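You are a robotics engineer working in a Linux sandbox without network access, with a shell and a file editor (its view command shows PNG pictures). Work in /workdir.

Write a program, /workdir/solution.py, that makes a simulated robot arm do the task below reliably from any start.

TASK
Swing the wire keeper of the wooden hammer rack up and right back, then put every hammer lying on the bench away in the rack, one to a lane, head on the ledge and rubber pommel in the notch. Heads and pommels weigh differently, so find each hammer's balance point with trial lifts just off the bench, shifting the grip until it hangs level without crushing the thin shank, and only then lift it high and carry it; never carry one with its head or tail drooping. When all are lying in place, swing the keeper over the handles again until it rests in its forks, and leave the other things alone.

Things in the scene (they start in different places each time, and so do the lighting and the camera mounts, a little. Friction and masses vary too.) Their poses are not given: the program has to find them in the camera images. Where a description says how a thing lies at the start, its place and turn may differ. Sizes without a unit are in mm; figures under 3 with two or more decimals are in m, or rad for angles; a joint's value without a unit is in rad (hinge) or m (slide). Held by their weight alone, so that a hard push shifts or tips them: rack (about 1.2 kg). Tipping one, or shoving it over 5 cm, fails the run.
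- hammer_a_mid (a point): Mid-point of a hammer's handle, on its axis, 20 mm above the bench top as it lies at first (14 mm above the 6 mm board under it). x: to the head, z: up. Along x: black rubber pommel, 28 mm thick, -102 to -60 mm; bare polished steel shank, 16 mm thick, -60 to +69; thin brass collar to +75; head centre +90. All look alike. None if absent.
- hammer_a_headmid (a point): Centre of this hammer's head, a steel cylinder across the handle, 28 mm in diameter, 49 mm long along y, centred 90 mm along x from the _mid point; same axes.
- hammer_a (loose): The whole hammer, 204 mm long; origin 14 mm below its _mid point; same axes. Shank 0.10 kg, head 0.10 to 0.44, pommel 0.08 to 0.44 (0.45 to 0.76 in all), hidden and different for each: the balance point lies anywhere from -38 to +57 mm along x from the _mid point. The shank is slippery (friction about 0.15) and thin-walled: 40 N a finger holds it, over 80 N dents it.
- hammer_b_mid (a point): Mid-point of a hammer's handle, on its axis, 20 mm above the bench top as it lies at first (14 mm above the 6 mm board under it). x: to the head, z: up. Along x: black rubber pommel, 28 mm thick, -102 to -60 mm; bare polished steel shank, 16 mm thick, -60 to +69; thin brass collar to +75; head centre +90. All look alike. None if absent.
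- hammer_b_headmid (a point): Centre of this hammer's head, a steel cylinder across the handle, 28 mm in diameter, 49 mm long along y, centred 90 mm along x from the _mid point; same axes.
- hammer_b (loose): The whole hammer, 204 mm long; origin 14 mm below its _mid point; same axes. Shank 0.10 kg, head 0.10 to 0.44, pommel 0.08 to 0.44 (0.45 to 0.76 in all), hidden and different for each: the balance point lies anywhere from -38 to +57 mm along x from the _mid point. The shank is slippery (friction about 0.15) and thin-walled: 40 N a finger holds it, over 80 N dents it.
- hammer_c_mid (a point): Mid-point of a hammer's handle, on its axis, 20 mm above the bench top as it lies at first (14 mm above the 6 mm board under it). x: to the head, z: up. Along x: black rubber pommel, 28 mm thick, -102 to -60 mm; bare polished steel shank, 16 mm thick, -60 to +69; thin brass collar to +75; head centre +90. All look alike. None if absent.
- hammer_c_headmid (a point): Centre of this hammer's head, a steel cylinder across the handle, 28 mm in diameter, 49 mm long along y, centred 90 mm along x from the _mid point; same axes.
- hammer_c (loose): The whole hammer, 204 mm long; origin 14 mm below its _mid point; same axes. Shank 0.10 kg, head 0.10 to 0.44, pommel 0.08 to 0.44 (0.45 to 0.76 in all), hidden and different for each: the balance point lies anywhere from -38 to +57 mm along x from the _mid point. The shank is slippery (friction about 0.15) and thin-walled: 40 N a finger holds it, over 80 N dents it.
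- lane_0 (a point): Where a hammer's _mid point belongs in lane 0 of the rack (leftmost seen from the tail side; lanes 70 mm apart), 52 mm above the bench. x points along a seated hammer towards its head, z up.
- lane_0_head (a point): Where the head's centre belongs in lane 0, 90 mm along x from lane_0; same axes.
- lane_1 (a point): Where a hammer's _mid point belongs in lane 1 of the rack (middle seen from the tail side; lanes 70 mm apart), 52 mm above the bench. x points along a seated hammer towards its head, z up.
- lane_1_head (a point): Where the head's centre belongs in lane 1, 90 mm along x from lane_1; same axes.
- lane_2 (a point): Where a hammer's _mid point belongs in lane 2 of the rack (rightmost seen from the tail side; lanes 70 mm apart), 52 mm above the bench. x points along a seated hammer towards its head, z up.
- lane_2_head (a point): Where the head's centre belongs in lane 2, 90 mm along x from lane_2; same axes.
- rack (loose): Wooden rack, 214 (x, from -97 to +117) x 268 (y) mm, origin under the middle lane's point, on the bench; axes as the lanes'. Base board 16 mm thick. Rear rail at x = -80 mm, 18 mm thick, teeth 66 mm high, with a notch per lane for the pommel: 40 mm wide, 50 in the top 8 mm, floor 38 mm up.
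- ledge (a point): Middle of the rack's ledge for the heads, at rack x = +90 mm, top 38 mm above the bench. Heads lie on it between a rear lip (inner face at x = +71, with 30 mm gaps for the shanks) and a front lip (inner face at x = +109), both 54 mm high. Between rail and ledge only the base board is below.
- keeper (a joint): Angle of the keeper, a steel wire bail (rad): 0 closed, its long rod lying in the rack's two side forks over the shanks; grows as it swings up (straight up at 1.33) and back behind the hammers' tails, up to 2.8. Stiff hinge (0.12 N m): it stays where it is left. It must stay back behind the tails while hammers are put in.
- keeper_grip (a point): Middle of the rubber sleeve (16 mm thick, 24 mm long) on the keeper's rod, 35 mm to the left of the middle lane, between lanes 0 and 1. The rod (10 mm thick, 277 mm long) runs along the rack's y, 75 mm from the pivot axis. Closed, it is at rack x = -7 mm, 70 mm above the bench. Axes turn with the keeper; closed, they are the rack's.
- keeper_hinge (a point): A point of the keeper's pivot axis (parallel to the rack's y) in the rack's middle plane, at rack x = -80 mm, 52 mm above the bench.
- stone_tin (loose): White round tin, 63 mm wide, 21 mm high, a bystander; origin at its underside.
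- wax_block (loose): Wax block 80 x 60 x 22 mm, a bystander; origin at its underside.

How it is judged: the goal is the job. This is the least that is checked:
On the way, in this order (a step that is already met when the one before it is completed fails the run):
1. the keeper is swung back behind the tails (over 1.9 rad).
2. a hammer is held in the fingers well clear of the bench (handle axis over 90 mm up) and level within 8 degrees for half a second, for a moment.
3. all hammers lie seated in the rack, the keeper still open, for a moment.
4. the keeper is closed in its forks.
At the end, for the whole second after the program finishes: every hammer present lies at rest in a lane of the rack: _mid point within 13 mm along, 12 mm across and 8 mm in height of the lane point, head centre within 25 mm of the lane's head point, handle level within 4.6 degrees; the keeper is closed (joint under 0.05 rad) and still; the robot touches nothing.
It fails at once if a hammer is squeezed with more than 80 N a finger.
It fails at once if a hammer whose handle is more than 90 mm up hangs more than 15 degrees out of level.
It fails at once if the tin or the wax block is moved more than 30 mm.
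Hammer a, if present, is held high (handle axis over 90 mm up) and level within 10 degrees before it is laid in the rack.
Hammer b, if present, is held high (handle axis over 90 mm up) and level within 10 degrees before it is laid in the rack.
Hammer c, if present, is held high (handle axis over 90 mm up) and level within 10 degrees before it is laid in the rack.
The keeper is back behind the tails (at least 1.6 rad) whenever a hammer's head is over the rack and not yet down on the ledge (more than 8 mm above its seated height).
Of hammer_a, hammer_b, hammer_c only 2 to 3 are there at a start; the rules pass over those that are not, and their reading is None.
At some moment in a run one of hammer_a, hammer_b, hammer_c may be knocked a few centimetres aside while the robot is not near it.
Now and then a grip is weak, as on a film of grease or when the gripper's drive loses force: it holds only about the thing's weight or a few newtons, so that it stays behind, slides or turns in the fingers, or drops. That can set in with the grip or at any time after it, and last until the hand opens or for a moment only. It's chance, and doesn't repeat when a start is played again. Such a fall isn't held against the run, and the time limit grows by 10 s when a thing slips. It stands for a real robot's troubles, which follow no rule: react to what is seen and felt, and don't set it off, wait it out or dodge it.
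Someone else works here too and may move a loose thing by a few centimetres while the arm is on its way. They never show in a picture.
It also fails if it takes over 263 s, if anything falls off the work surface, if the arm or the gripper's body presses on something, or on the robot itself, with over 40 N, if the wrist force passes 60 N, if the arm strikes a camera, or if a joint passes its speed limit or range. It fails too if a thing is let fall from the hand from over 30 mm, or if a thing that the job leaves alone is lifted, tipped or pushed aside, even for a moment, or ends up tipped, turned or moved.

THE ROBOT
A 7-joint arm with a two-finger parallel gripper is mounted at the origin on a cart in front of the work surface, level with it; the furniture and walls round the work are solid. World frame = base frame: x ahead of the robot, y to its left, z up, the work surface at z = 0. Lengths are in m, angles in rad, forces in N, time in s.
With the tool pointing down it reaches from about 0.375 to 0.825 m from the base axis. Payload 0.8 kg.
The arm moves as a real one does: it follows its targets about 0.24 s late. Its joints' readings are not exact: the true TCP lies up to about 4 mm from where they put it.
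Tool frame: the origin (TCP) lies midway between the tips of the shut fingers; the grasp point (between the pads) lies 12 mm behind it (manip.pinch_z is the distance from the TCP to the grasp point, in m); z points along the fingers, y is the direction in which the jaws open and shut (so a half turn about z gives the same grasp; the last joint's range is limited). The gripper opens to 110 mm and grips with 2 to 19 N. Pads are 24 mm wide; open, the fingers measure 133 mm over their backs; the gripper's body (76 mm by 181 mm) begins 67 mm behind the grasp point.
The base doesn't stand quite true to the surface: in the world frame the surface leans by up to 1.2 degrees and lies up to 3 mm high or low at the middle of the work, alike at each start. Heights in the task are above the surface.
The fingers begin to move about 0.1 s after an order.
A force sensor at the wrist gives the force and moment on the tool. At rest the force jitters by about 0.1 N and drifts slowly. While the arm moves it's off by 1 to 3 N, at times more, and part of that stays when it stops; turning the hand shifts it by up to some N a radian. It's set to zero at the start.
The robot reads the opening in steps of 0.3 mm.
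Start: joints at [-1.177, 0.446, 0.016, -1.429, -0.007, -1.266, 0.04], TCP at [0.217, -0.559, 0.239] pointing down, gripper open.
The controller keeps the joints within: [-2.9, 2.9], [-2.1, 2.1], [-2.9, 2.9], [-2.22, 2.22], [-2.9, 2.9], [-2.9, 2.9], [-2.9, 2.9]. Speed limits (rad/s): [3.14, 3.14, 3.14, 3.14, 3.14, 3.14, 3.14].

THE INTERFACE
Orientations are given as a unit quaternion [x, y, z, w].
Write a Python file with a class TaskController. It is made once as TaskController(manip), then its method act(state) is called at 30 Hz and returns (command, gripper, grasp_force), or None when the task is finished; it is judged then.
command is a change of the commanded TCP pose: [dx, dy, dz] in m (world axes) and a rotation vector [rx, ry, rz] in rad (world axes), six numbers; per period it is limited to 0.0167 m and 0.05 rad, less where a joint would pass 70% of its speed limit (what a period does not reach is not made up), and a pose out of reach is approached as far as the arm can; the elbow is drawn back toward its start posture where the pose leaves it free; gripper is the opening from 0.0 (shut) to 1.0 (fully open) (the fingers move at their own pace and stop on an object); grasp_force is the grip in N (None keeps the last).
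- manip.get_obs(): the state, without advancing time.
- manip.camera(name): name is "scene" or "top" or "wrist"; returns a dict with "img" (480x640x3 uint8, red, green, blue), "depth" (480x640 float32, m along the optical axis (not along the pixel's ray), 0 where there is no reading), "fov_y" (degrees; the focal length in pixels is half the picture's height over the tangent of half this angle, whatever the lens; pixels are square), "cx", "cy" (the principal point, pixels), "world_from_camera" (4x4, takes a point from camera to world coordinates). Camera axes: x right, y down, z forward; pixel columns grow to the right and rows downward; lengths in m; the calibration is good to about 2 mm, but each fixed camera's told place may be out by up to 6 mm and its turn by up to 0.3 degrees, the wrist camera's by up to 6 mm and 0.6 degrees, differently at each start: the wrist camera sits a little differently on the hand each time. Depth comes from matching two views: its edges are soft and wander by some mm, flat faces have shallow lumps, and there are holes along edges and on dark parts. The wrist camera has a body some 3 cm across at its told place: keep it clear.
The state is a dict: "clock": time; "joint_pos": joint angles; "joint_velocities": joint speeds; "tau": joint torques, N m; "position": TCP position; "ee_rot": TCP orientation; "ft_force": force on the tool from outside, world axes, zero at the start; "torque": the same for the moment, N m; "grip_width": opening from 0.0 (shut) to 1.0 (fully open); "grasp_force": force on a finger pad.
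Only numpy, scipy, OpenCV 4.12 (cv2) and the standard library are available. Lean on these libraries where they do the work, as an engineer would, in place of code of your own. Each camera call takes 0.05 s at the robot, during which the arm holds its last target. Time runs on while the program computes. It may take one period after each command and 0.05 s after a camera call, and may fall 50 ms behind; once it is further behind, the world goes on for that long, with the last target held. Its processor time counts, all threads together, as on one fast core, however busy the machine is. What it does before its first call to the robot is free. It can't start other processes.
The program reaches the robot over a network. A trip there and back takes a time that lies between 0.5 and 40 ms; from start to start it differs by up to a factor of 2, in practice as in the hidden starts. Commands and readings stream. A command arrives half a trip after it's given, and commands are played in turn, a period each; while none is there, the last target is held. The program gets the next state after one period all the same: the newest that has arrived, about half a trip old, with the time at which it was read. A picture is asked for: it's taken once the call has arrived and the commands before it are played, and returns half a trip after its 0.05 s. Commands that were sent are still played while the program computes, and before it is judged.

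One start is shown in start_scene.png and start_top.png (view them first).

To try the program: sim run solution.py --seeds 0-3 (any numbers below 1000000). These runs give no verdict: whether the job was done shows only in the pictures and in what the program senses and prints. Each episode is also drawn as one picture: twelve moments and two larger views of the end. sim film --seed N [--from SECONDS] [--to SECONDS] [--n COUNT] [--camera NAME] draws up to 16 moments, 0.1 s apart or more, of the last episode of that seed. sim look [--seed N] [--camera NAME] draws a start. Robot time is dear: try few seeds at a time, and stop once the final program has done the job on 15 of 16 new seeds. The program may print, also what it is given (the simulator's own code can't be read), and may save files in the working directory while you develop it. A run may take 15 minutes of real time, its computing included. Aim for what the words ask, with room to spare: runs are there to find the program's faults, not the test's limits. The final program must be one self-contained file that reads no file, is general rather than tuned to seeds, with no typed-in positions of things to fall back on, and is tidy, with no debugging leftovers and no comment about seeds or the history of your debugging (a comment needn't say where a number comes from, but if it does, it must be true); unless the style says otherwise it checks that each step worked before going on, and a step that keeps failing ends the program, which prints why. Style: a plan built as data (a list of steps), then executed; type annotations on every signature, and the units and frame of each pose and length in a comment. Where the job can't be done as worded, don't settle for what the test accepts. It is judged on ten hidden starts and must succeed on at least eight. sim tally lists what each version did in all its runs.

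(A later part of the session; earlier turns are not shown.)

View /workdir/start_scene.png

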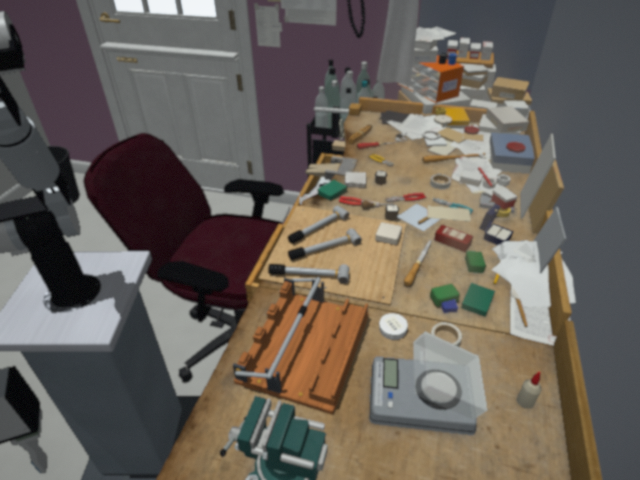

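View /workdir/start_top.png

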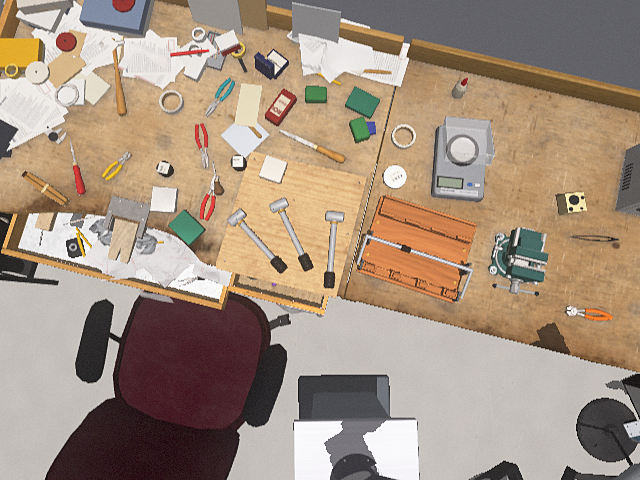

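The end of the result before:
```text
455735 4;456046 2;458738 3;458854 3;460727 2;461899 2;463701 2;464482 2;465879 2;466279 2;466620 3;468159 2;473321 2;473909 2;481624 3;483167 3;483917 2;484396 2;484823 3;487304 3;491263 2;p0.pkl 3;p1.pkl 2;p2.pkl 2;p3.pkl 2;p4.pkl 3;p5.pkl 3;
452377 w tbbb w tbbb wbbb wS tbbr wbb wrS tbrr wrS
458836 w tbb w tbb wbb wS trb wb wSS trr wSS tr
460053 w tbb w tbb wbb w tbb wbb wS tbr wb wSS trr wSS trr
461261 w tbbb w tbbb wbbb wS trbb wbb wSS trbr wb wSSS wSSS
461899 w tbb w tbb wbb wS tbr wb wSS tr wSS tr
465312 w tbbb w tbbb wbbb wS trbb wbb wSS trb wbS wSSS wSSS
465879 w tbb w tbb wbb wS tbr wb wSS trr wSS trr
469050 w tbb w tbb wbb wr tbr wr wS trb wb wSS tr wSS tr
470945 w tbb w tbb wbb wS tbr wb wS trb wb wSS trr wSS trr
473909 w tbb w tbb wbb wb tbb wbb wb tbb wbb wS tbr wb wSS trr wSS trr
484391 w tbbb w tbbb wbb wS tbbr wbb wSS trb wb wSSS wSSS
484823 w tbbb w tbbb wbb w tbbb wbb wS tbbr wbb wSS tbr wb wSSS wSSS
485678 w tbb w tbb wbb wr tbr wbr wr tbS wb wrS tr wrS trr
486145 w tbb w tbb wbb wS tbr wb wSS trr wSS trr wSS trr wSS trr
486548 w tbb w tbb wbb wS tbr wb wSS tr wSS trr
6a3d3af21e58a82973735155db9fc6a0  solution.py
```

```bash
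cd /workdir && time sim run solution.py --seeds 400-403 2>&1 | tee dev/final_400.txt
```

```text
seed 400: ran (143.26 s, 5.41 s of it while the program computed)
  peaks (forces smoothed over 0.04 s; joint_speed as a share of its limit): {'wrist_N': 9.7, 'joint_speed': 0.26}; upsets: ['hammer_b knocked at 52.4 s']
  printed:
    25 s, swing the keeper back: ok
       trial at +9 mm: droop +6.6 deg, load 3.5 N, moment +0.062 N m
       trial at +46 mm: droop +0.4 deg, load 6.1 N, moment +0.054 N m
    52 s, put hammer 1 away: ok
       trial at +8 mm: droop +6.1 deg, load 7.1 N, moment +0.036 N m
       trial at +18 mm: droop +0.1 deg, load 6.9 N, moment +0.030 N m
       trial at +22 mm: droop -0.0 deg, load 6.9 N, moment +0.002 N m
    87 s, put hammer 2 away: ok
       trial at +9 mm: droop -5.2 deg, load 5.3 N, moment -0.100 N m
       trial at -20 mm: droop -0.6 deg, load 6.3 N, moment -0.037 N m
       trial at -26 mm: droop -0.0 deg, load 6.3 N, moment +0.007 N m
    121 s, put hammer 3 away: ok
    142 s, close the keeper: ok
    done: 3 hammers in the rack, keeper closed
seed 401: ran (139.95 s, 4.2 s of it while the program computed)
  peaks (forces smoothed over 0.04 s; joint_speed as a share of its limit): {'wrist_N': 12.77, 'joint_speed': 0.27}; upsets: ['hammer_a was moved 19 mm at 12.4 s']
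  printed:
    25 s, swing the keeper back: ok
       trial at +10 mm: droop +6.9 deg, load 4.7 N, moment +0.067 N m
       trial at +36 mm: droop +0.2 deg, load 6.3 N, moment +0.041 N m
       trial at +42 mm: droop +0.0 deg, load 6.5 N, moment +0.009 N m
    60 s, put hammer 1 away: ok
       trial at +10 mm: droop +6.7 deg, load 4.1 N, moment +0.106 N m
       trial at +46 mm: the hammer stayed behind
       trial at +46 mm: droop +0.2 deg, load 6.5 N, moment +0.046 N m
    91 s, put hammer 2 away: ok
       trial at +9 mm: droop -5.0 deg, load 5.4 N, moment -0.064 N m
       trial at -16 mm: droop -0.4 deg, load 6.0 N, moment -0.017 N m
    118 s, put hammer 3 away: ok
    138 s, close the keeper: ok
    done: 3 hammers in the rack, keeper closed
seed 402: ran (117.09 s, 3.48 s of it while the program computed)
  peaks (forces smoothed over 0.04 s; joint_speed as a share of its limit): {'wrist_N': 9.42, 'joint_speed': 0.26}; upsets: ['hammer_a was moved 20 mm at 27.1 s']
  printed:
    25 s, swing the keeper back: ok
       trial at +10 mm: droop +6.8 deg, load 4.7 N, moment +0.043 N m
       trial at +33 mm: droop +0.7 deg, load 6.2 N, moment +0.077 N m
       trial at +45 mm: droop -0.2 deg, load 6.2 N, moment -0.000 N m
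    61 s, put hammer 1 away: ok
       trial at +9 mm: droop +6.9 deg, load 3.8 N, moment +0.073 N m
       trial at +45 mm: droop +0.3 deg, load 6.2 N, moment +0.065 N m
       trial at +49 mm: droop +0.2 deg, load 6.4 N, moment +0.043 N m
    94 s, put hammer 2 away: ok
    115 s, close the keeper: ok
    done: 2 hammers in the rack, keeper closed
seed 403: ran (146.93 s, 3.77 s of it while the program computed)
  peaks (forces smoothed over 0.04 s; joint_speed as a share of its limit): {'wrist_N': 11.37, 'joint_speed': 0.27}; upsets: ['hammer_a knocked at 7.3 s', 'hammer_a was moved 28 mm at 9.7 s']
  printed:
    25 s, swing the keeper back: ok
       trial at +9 mm: droop +6.1 deg, load 5.6 N, moment +0.067 N m
       trial at +30 mm: droop -0.1 deg, load 5.2 N, moment -0.020 N m
       trial at +26 mm: droop -0.1 deg, load 5.4 N, moment +0.025 N m
    59 s, put hammer 1 away: ok
       trial at +9 mm: droop -5.2 deg, load 4.9 N, moment -0.090 N m
       trial at -20 mm: droop -0.7 deg, load 6.1 N, moment -0.028 N m
       trial at -25 mm: droop -0.3 deg, load 5.9 N, moment -0.017 N m
    92 s, put hammer 2 away: ok
       trial at +10 mm: droop +6.8 deg, load 4.7 N, moment +0.056 N m
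       trial at +35 mm: droop +0.5 deg, load 6.6 N, moment +0.065 N m
       trial at +45 mm: droop +0.1 deg, load 6.5 N, moment +0.009 N m
    124 s, put hammer 3 away: ok
    145 s, close the keeper: ok
    done: 3 hammers in the rack, keeper closed
seed 400 drawn, picture: /workdir/pics/film_72_400.png
seed 401 drawn, picture: /workdir/pics/film_72_401.png
seed 402 drawn, picture: /workdir/pics/film_72_402.png
seed 403 drawn, picture: /workdir/pics/film_72_403.png
4 run

real	4m48.352s
user	0m0.040s
sys	0m0.042s
```

View /workdir/pics/film_72_400.png

```bash
cd /workdir && sim run solution.py --seeds 404-407 2>&1 | tee dev/final_404.txt
```

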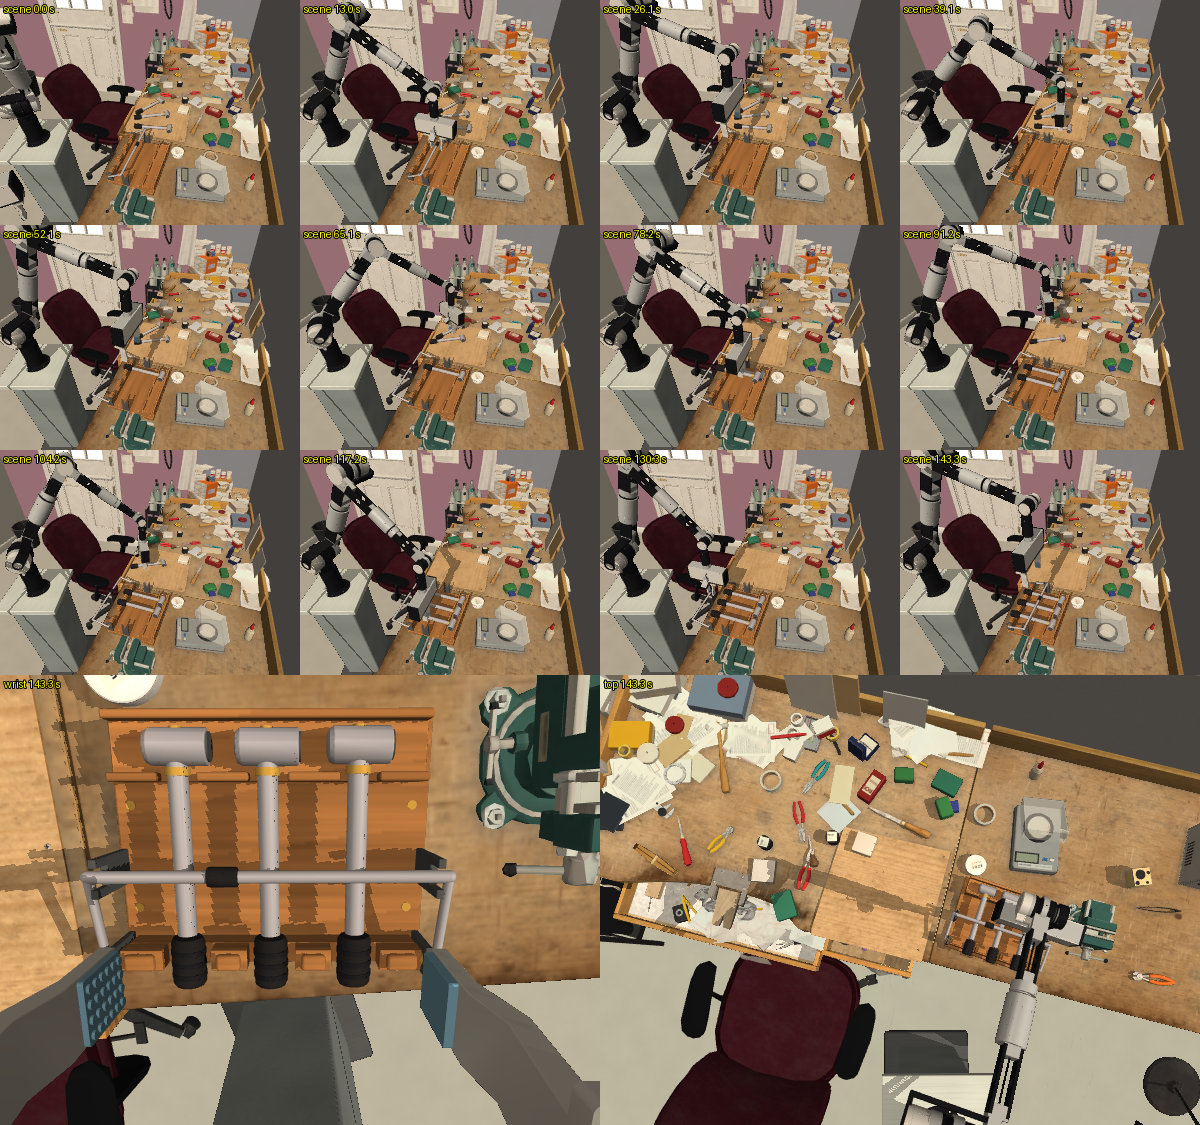

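```text
seed 404: ran (150.76 s, 4.58 s of it while the program computed)
  peaks (forces smoothed over 0.04 s; joint_speed as a share of its limit): {'wrist_N': 11.37, 'joint_speed': 0.27}; upsets: ['hammer_a was moved 27 mm at 10.4 s', 'hammer_b knocked at 55.9 s']
  printed:
    26 s, swing the keeper back: ok
       trial at +10 mm: droop +6.6 deg, load 4.6 N, moment +0.079 N m
       trial at +39 mm: droop +0.2 deg, load 6.4 N, moment +0.035 N m
       trial at +44 mm: droop -0.1 deg, load 6.3 N, moment -0.006 N m
    57 s, put hammer 1 away: ok
       trial at +9 mm: droop -5.1 deg, load 5.2 N, moment -0.097 N m
       trial at -20 mm: droop -5.3 deg, load 6.0 N, moment -0.056 N m
       trial at -20 mm: droop -0.3 deg, load 6.2 N, moment -0.028 N m
       trial at -25 mm: droop +0.0 deg, load 6.1 N, moment +0.006 N m
    94 s, put hammer 2 away: ok
       trial at +10 mm: droop +6.8 deg, load 6.0 N, moment +0.088 N m
       trial at +30 mm: droop -0.5 deg, load 6.2 N, moment -0.002 N m
       trial at +31 mm: droop -0.1 deg, load 6.4 N, moment -0.011 N m
    129 s, put hammer 3 away: ok
    149 s, close the keeper: ok
    done: 3 hammers in the rack, keeper closed
seed 405: ran (113.19 s, 3.49 s of it while the program computed)
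  peaks (forces smoothed over 0.04 s; joint_speed as a share of its limit): {'wrist_N': 9.45, 'joint_speed': 0.27}; upsets: ['hammer_c knocked at 53.6 s']
  printed:
    25 s, swing the keeper back: ok
       trial at +9 mm: droop +6.7 deg, load 6.6 N, moment +0.063 N m
       trial at +23 mm: droop -0.0 deg, load 6.5 N, moment +0.010 N m
    54 s, put hammer 1 away: ok
       trial at +9 mm: droop +6.7 deg, load 4.5 N, moment +0.070 N m
       trial at +39 mm: droop +0.3 deg, load 6.2 N, moment +0.055 N m
       trial at +48 mm: droop -2.9 deg, load 6.2 N, moment -0.000 N m
       trial at +45 mm: droop +0.0 deg, load 6.3 N, moment +0.012 N m
    90 s, put hammer 2 away: ok
    111 s, close the keeper: ok
    done: 2 hammers in the rack, keeper closed
seed 406: ran (109.14 s, 4.56 s of it while the program computed)
  peaks (forces smoothed over 0.04 s; joint_speed as a share of its limit): {'wrist_N': 10.97, 'joint_speed': 0.27}; upsets: ['hammer_b knocked at 21.7 s']
  printed:
    25 s, swing the keeper back: ok
       trial at +10 mm: droop +6.5 deg, load 5.1 N, moment +0.108 N m
       trial at +38 mm: droop +0.3 deg, load 6.7 N, moment +0.038 N m
       trial at +44 mm: droop -0.0 deg, load 6.6 N, moment +0.005 N m
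    57 s, put hammer 1 away: ok
       trial at +9 mm: droop -5.8 deg, load 5.7 N, moment -0.124 N m
       trial at -21 mm: droop -0.4 deg, load 6.8 N, moment -0.018 N m
    86 s, put hammer 2 away: ok
    107 s, close the keeper: ok
    done: 2 hammers in the rack, keeper closed
seed 407: ran (107.27 s, 3.78 s of it while the program computed)
  peaks (forces smoothed over 0.04 s; joint_speed as a share of its limit): {'wrist_N': 17.65, 'joint_speed': 0.27}; upsets: ['hammer_c knocked at 52.9 s']
  printed:
    25 s, swing the keeper back: ok
       trial at +9 mm: droop +0.9 deg, load 6.6 N, moment +0.091 N m
       trial at +23 mm: droop -0.0 deg, load 6.2 N, moment -0.006 N m
    54 s, put hammer 1 away: ok
       trial at +9 mm: droop -5.1 deg, load 5.5 N, moment -0.072 N m
       trial at -16 mm: the hammer stayed behind
       trial at -16 mm: droop -0.2 deg, load 6.4 N, moment -0.016 N m
    85 s, put hammer 2 away: ok
    105 s, close the keeper: ok
    done: 2 hammers in the rack, keeper closed
seed 404 drawn, picture: /workdir/pics/film_76_404.png
seed 405 drawn, picture: /workdir/pics/film_76_405.png
seed 406 drawn, picture: /workdir/pics/film_76_406.png
seed 407 drawn, picture: /workdir/pics/film_76_407.png
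4 run
```

```bash
cd /workdir && sim run solution.py --seeds 408-411 2>&1 | tee dev/final_408.txt
```

```text
seed 408: ran (115.78 s, 3.83 s of it while the program computed)
  peaks (forces smoothed over 0.04 s; joint_speed as a share of its limit): {'wrist_N': 10.68, 'joint_speed': 0.26}; upsets: ['hammer_b was moved 26 mm at 9.8 s', 'hammer_b knocked at 47.2 s']
  printed:
    25 s, swing the keeper back: ok
       trial at +10 mm: droop +6.9 deg, load 4.8 N, moment +0.093 N m
       trial at +38 mm: droop +0.4 deg, load 6.3 N, moment +0.034 N m
       trial at +44 mm: droop -0.1 deg, load 6.2 N, moment +0.009 N m
    60 s, put hammer 1 away: ok
       trial at +9 mm: droop -5.1 deg, load 5.0 N, moment -0.071 N m
       trial at -20 mm: droop -0.5 deg, load 5.9 N, moment -0.029 N m
       trial at -25 mm: droop -0.1 deg, load 5.9 N, moment -0.002 N m
    93 s, put hammer 2 away: ok
    114 s, close the keeper: ok
    done: 2 hammers in the rack, keeper closed
seed 409: ran (146.46 s, 5.84 s of it while the program computed)
  peaks (forces smoothed over 0.04 s; joint_speed as a share of its limit): {'wrist_N': 11.16, 'joint_speed': 0.27}
  printed:
    26 s, swing the keeper back: ok
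       trial at +10 mm: droop +6.9 deg, load 3.9 N, moment +0.071 N m
       trial at +44 mm: droop +0.2 deg, load 5.7 N, moment +0.035 N m
       trial at +49 mm: droop +0.1 deg, load 5.3 N, moment +0.002 N m
    61 s, put hammer 1 away: ok
       trial at +9 mm: droop -5.1 deg, load 5.1 N, moment -0.053 N m
       trial at -17 mm: droop -6.5 deg, load 6.6 N, moment -0.171 N m
       trial at -33 mm: droop +0.1 deg, load 6.4 N, moment +0.022 N m
    93 s, put hammer 2 away: ok
       trial at +10 mm: droop +6.6 deg, load 4.6 N, moment +0.070 N m
       trial at +37 mm: droop +5.3 deg, load 6.3 N, moment +0.052 N m
       trial at +48 mm: droop +0.1 deg, load 6.2 N, moment -0.000 N m
    125 s, put hammer 3 away: ok
    145 s, close the keeper: ok
    done: 3 hammers in the rack, keeper closed
seed 410: ran (143.68 s, 4.62 s of it while the program computed)
  peaks (forces smoothed over 0.04 s; joint_speed as a share of its limit): {'wrist_N': 11.1, 'joint_speed': 0.27}; upsets: ['hammer_a knocked at 53.3 s']
  printed:
    26 s, swing the keeper back: ok
       trial at +10 mm: droop +6.8 deg, load 3.9 N, moment +0.093 N m
       trial at +46 mm: droop +0.2 deg, load 6.3 N, moment +0.040 N m
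    53 s, put hammer 1 away: ok
       trial at +9 mm: droop +6.8 deg, load 6.3 N, moment +0.060 N m
       trial at +25 mm: droop +0.0 deg, load 6.3 N, moment +0.030 N m
       trial at +29 mm: droop -0.1 deg, load 6.5 N, moment -0.007 N m
    88 s, put hammer 2 away: ok
       trial at +9 mm: droop -5.2 deg, load 4.9 N, moment -0.080 N m
       trial at -20 mm: droop -0.6 deg, load 6.0 N, moment -0.039 N m
       trial at -26 mm: droop -0.2 deg, load 5.8 N, moment -0.011 N m
    122 s, put hammer 3 away: ok
    142 s, close the keeper: ok
    done: 3 hammers in the rack, keeper closed
seed 411: ran (120.13 s, 4.38 s of it while the program computed)
  peaks (forces smoothed over 0.04 s; joint_speed as a share of its limit): {'wrist_N': 10.51, 'joint_speed': 0.26}; upsets: ['hammer_a was moved 29 mm at 12.5 s', 'hammer_a knocked at 13.9 s']
  printed:
    26 s, swing the keeper back: ok
       trial at +8 mm: droop -5.2 deg, load 4.9 N, moment -0.092 N m
       trial at -22 mm: droop -0.7 deg, load 6.0 N, moment -0.042 N m
       trial at -29 mm: droop -2.2 deg, load 6.2 N, moment -0.026 N m
       trial at -32 mm: droop +0.0 deg, load 6.3 N, moment +0.027 N m
       trial at -31 mm: droop -0.1 deg, load 6.1 N, moment +0.012 N m
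    70 s, put hammer 1 away: ok
       trial at +9 mm: droop +7.0 deg, load 3.7 N, moment +0.086 N m
       trial at +47 mm: droop +0.3 deg, load 6.2 N, moment +0.050 N m
    97 s, put hammer 2 away: ok
    118 s, close the keeper: ok
    done: 2 hammers in the rack, keeper closed
seed 408 drawn, picture: /workdir/pics/film_80_408.png
seed 409 drawn, picture: /workdir/pics/film_80_409.png
seed 410 drawn, picture: /workdir/pics/film_80_410.png
seed 411 drawn, picture: /workdir/pics/film_80_411.png
4 run
```

```bash
cd /workdir && sim run solution.py --seeds 412-415 2>&1 | tee dev/final_412.txt; python3 - <<'E'
import cv2,glob,numpy as np
for nm,rg in (('a',range(400,408)),('b',range(408,416))):
    t=[]
    for s in rg:
        im=cv2.imread(sorted(glob.glob(f'/workdir/pics/film_*_{s}.png'))[-1])[675:]
        x=np.hstack([im[:,:600],im[100:370,750:1110].repeat(5,0).repeat(5,1)[::3,::3]]); x=cv2.resize(x,(800,300),interpolation=cv2.INTER_AREA)
        cv2.putText(x,str(s),(5,290),0,0.9,(0,0,255),2); t.append(x)
    cv2.imwrite(f'/tmp/end_{nm}.png',np.vstack([np.hstack(t[i:i+2]) for i in range(0,8,2)]))
E
sim tally | tail -3
```

View /tmp/end_a.png

View /tmp/end_b.png

```text
seed 412: ran (153.58 s, 4.58 s of it while the program computed)
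  peaks (forces smoothed over 0.04 s; joint_speed as a share of its limit): {'wrist_N': 12.61, 'joint_speed': 0.27}; upsets: ['hammer_c knocked at 13.2 s']
  printed:
    26 s, swing the keeper back: ok
       trial at +10 mm: droop +6.6 deg, load 4.8 N, moment +0.082 N m
       trial at +37 mm: droop +0.3 deg, load 6.8 N, moment +0.052 N m
       trial at +45 mm: droop -0.0 deg, load 6.8 N, moment +0.007 N m
    58 s, put hammer 1 away: ok
       trial at +10 mm: the hammer stayed behind
       trial at +10 mm: droop +6.6 deg, load 5.0 N, moment +0.079 N m
       trial at +36 mm: the hammer stayed behind
       trial at +36 mm: droop -0.0 deg, load 5.2 N, moment -0.008 N m
    96 s, put hammer 2 away: ok
       trial at +9 mm: droop -5.2 deg, load 5.0 N, moment -0.081 N m
       trial at -20 mm: droop -6.8 deg, load 6.1 N, moment -0.112 N m
       trial at -33 mm: droop +0.0 deg, load 6.2 N, moment +0.007 N m
    131 s, put hammer 3 away: ok
    152 s, close the keeper: ok
    done: 3 hammers in the rack, keeper closed
seed 413: ran (151.37 s, 4.45 s of it while the program computed)
  peaks (forces smoothed over 0.04 s; joint_speed as a share of its limit): {'wrist_N': 15.69, 'joint_speed': 0.27}; upsets: ['hammer_a was moved 29 mm at 12.2 s']
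  printed:
    26 s, swing the keeper back: ok
       trial at +9 mm: droop +6.8 deg, load 3.9 N, moment +0.110 N m
       trial at +48 mm: droop +0.3 deg, load 6.2 N, moment +0.042 N m
       the keeper overhangs the hammer: sliding it out
    54 s, put hammer 1 away: ok
       trial at +8 mm: droop +4.7 deg, load 3.1 N, moment +0.027 N m
       trial at +10 mm: the hammer stayed behind
       trial at +10 mm: droop +6.7 deg, load 4.0 N, moment +0.101 N m
       trial at +47 mm: droop +0.0 deg, load 5.7 N, moment +0.029 N m
    95 s, put hammer 2 away: ok
       trial at +9 mm: droop -5.1 deg, load 5.4 N, moment -0.072 N m
       trial at -17 mm: droop -0.7 deg, load 6.3 N, moment -0.036 N m
       trial at -22 mm: droop -0.2 deg, load 6.2 N, moment -0.009 N m
    129 s, put hammer 3 away: ok
    150 s, close the keeper: ok
    done: 3 hammers in the rack, keeper closed
seed 414: ran (116.03 s, 3.92 s of it while the program computed)
  peaks (forces smoothed over 0.04 s; joint_speed as a share of its limit): {'wrist_N': 10.76, 'joint_speed': 0.27}; upsets: ['hammer_a knocked at 48.0 s']
  printed:
    25 s, swing the keeper back: ok
       trial at +9 mm: droop +6.7 deg, load 5.9 N, moment +0.071 N m
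       trial at +28 mm: droop +0.1 deg, load 6.5 N, moment +0.039 N m
       trial at +34 mm: droop -0.1 deg, load 6.5 N, moment +0.002 N m
    61 s, put hammer 1 away: ok
       trial at +9 mm: droop +6.9 deg, load 4.0 N, moment +0.080 N m
       trial at +45 mm: droop +0.4 deg, load 5.7 N, moment +0.049 N m
       trial at +49 mm: droop -0.0 deg, load 5.6 N, moment +0.025 N m
    92 s, put hammer 2 away: ok
    114 s, close the keeper: ok
    done: 2 hammers in the rack, keeper closed
seed 415: ran (145.37 s, 4.47 s of it while the program computed)
  peaks (forces smoothed over 0.04 s; joint_speed as a share of its limit): {'wrist_N': 9.76, 'joint_speed': 0.27}; upsets: ['hammer_c knocked at 27.2 s']
  printed:
    25 s, swing the keeper back: ok
       trial at +10 mm: droop +6.8 deg, load 4.4 N, moment +0.067 N m
       trial at +39 mm: droop +0.1 deg, load 4.9 N, moment +0.014 N m
    55 s, put hammer 1 away: ok
       trial at +10 mm: droop +6.9 deg, load 3.1 N, moment +0.001 N m
       trial at +43 mm: droop +7.4 deg, load 5.8 N, moment +0.001 N m
       trial at +43 mm: droop +0.4 deg, load 6.6 N, moment +0.057 N m
       trial at +49 mm: droop +0.2 deg, load 6.3 N, moment +0.034 N m
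    91 s, put hammer 2 away: ok
       trial at +9 mm: droop -4.8 deg, load 4.7 N, moment -0.045 N m
       trial at -19 mm: droop -6.4 deg, load 6.3 N, moment -0.102 N m
       trial at -32 mm: droop +0.0 deg, load 6.0 N, moment +0.013 N m
    124 s, put hammer 3 away: ok
    144 s, close the keeper: ok
    done: 3 hammers in the rack, keeper closed
seed 412 drawn, picture: /workdir/pics/film_84_412.png
seed 413 drawn, picture: /workdir/pics/film_84_413.png
seed 414 drawn, picture: /workdir/pics/film_84_414.png
seed 415 drawn, picture: /workdir/pics/film_84_415.png
4 run
version 16, solution.py: 4 runs, on seeds 201,300-302; peak wrist force 18 N, highest fall 0 mm, largest shift of a thing to be left alone 0 mm
version 17, dev/dbg2.py: 1 runs, on seeds 201; peak wrist force 9 N, highest fall 0 mm, largest shift of a thing to be left alone 0 mm
version 18, solution.py as it stands: 16 runs, on seeds 400-415; peak wrist force 18 N, highest fall 0 mm, largest shift of a thing to be left alone 0 mm
```

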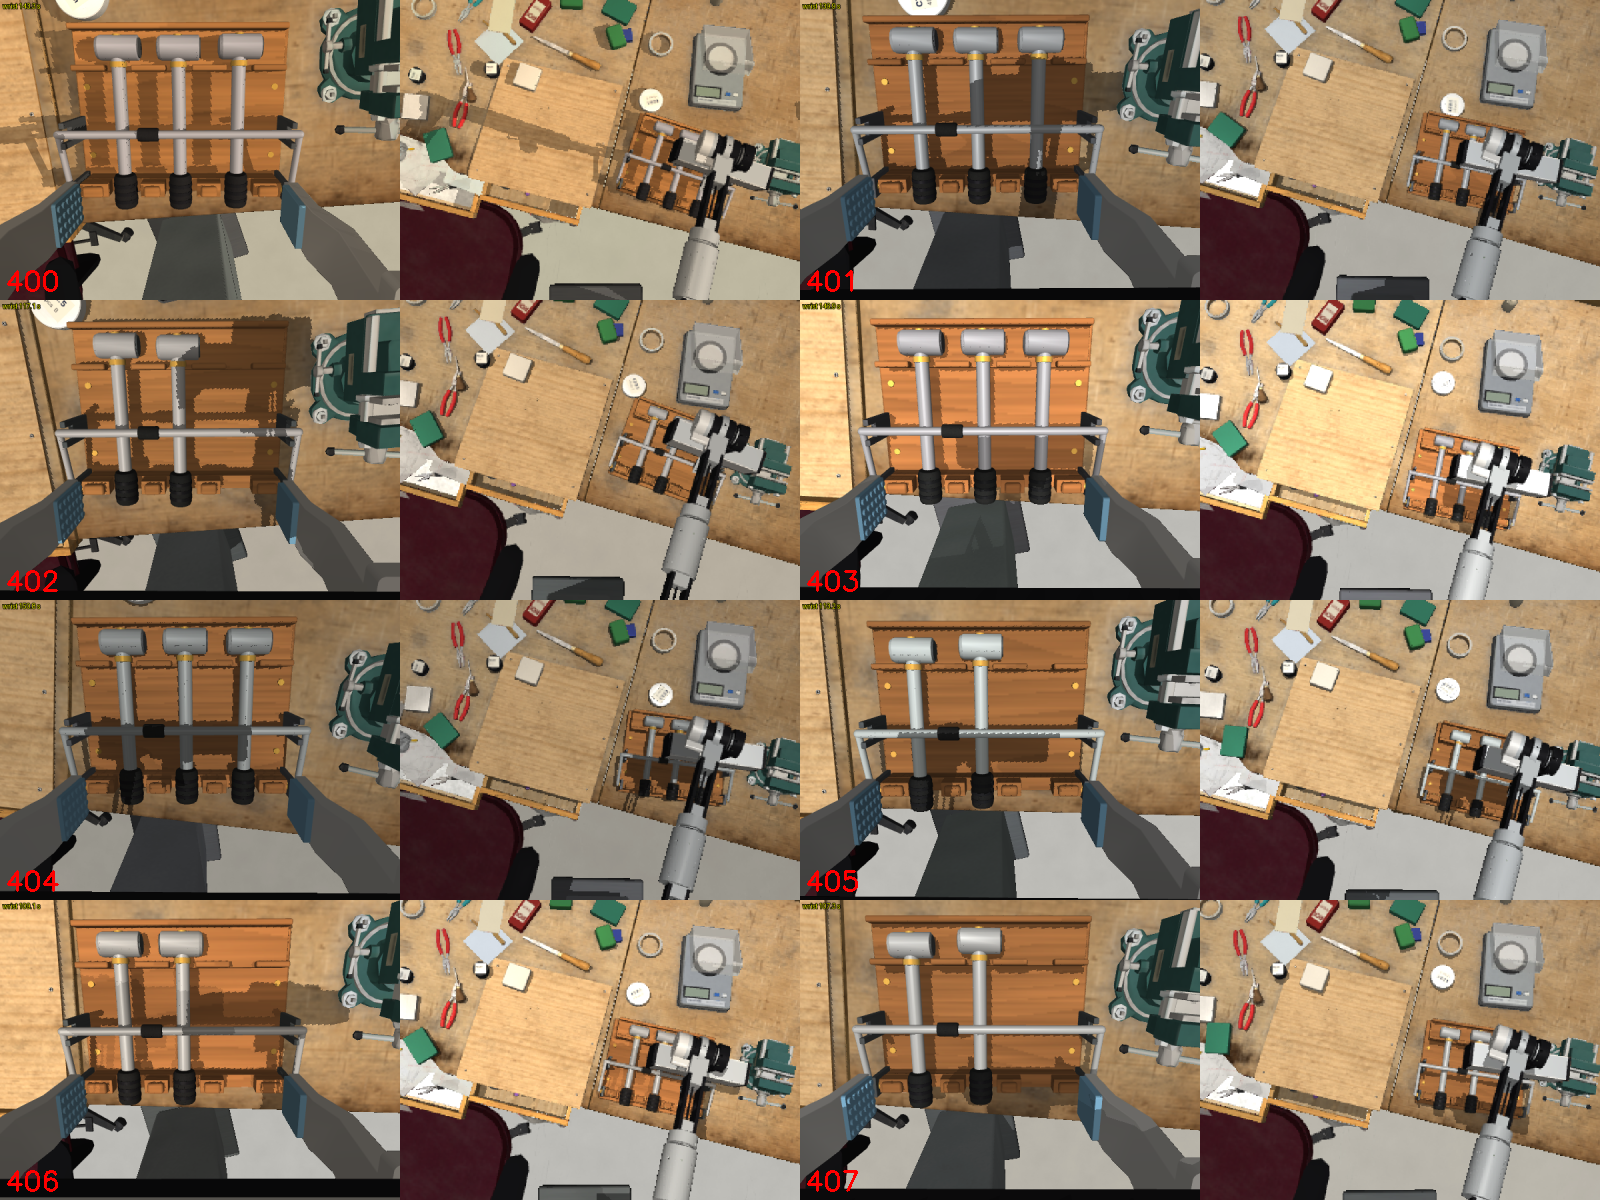

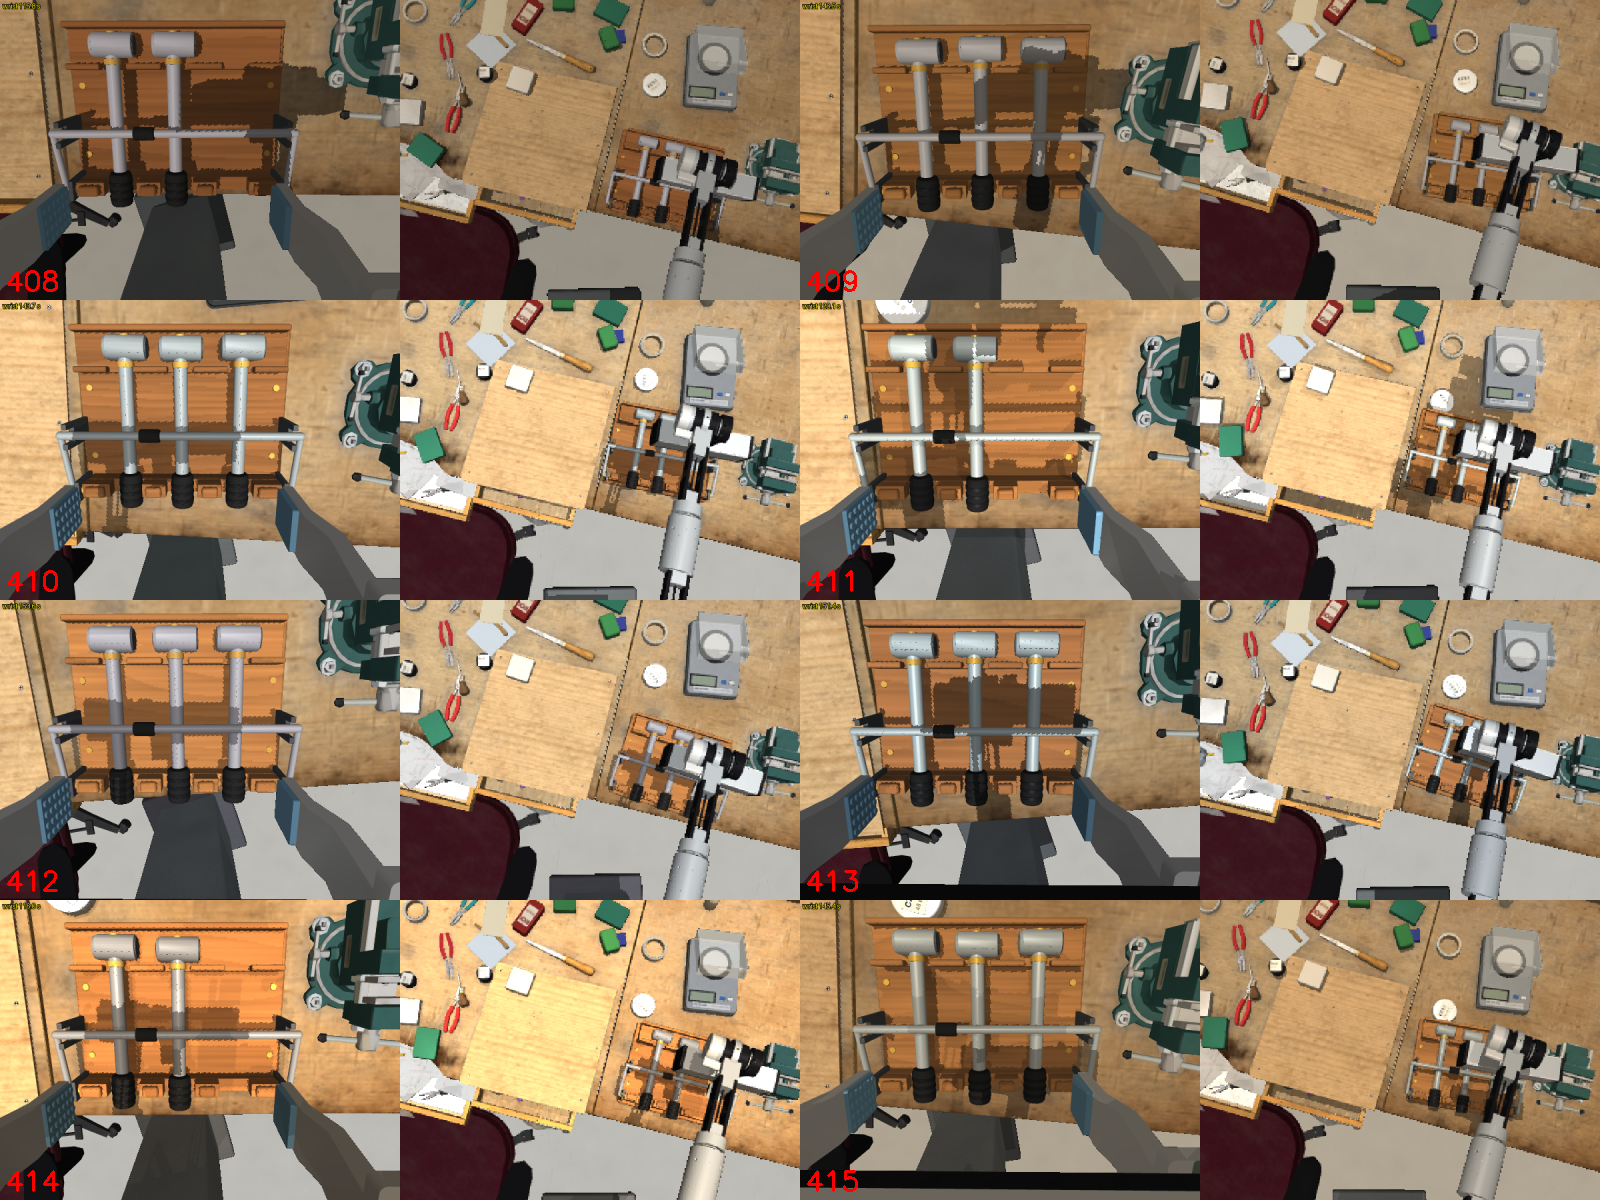

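```bash
cd /workdir && md5sum solution.py; grep -niE "seed|debug|open\(|pickle|TODO" solution.py; grep -c "^    done" dev/final_4*.txt; grep -h upsets dev/final_4*.txt | grep -c knocked; grep -h upsets dev/final_4*.txt | grep -c moved; cat dev/final_4*.txt | grep -c "stayed behind"
```

```text
6a3d3af21e58a82973735155db9fc6a0  solution.py
dev/final_400.txt:4
dev/final_404.txt:4
dev/final_408.txt:4
dev/final_412.txt:4
12
7
5
```

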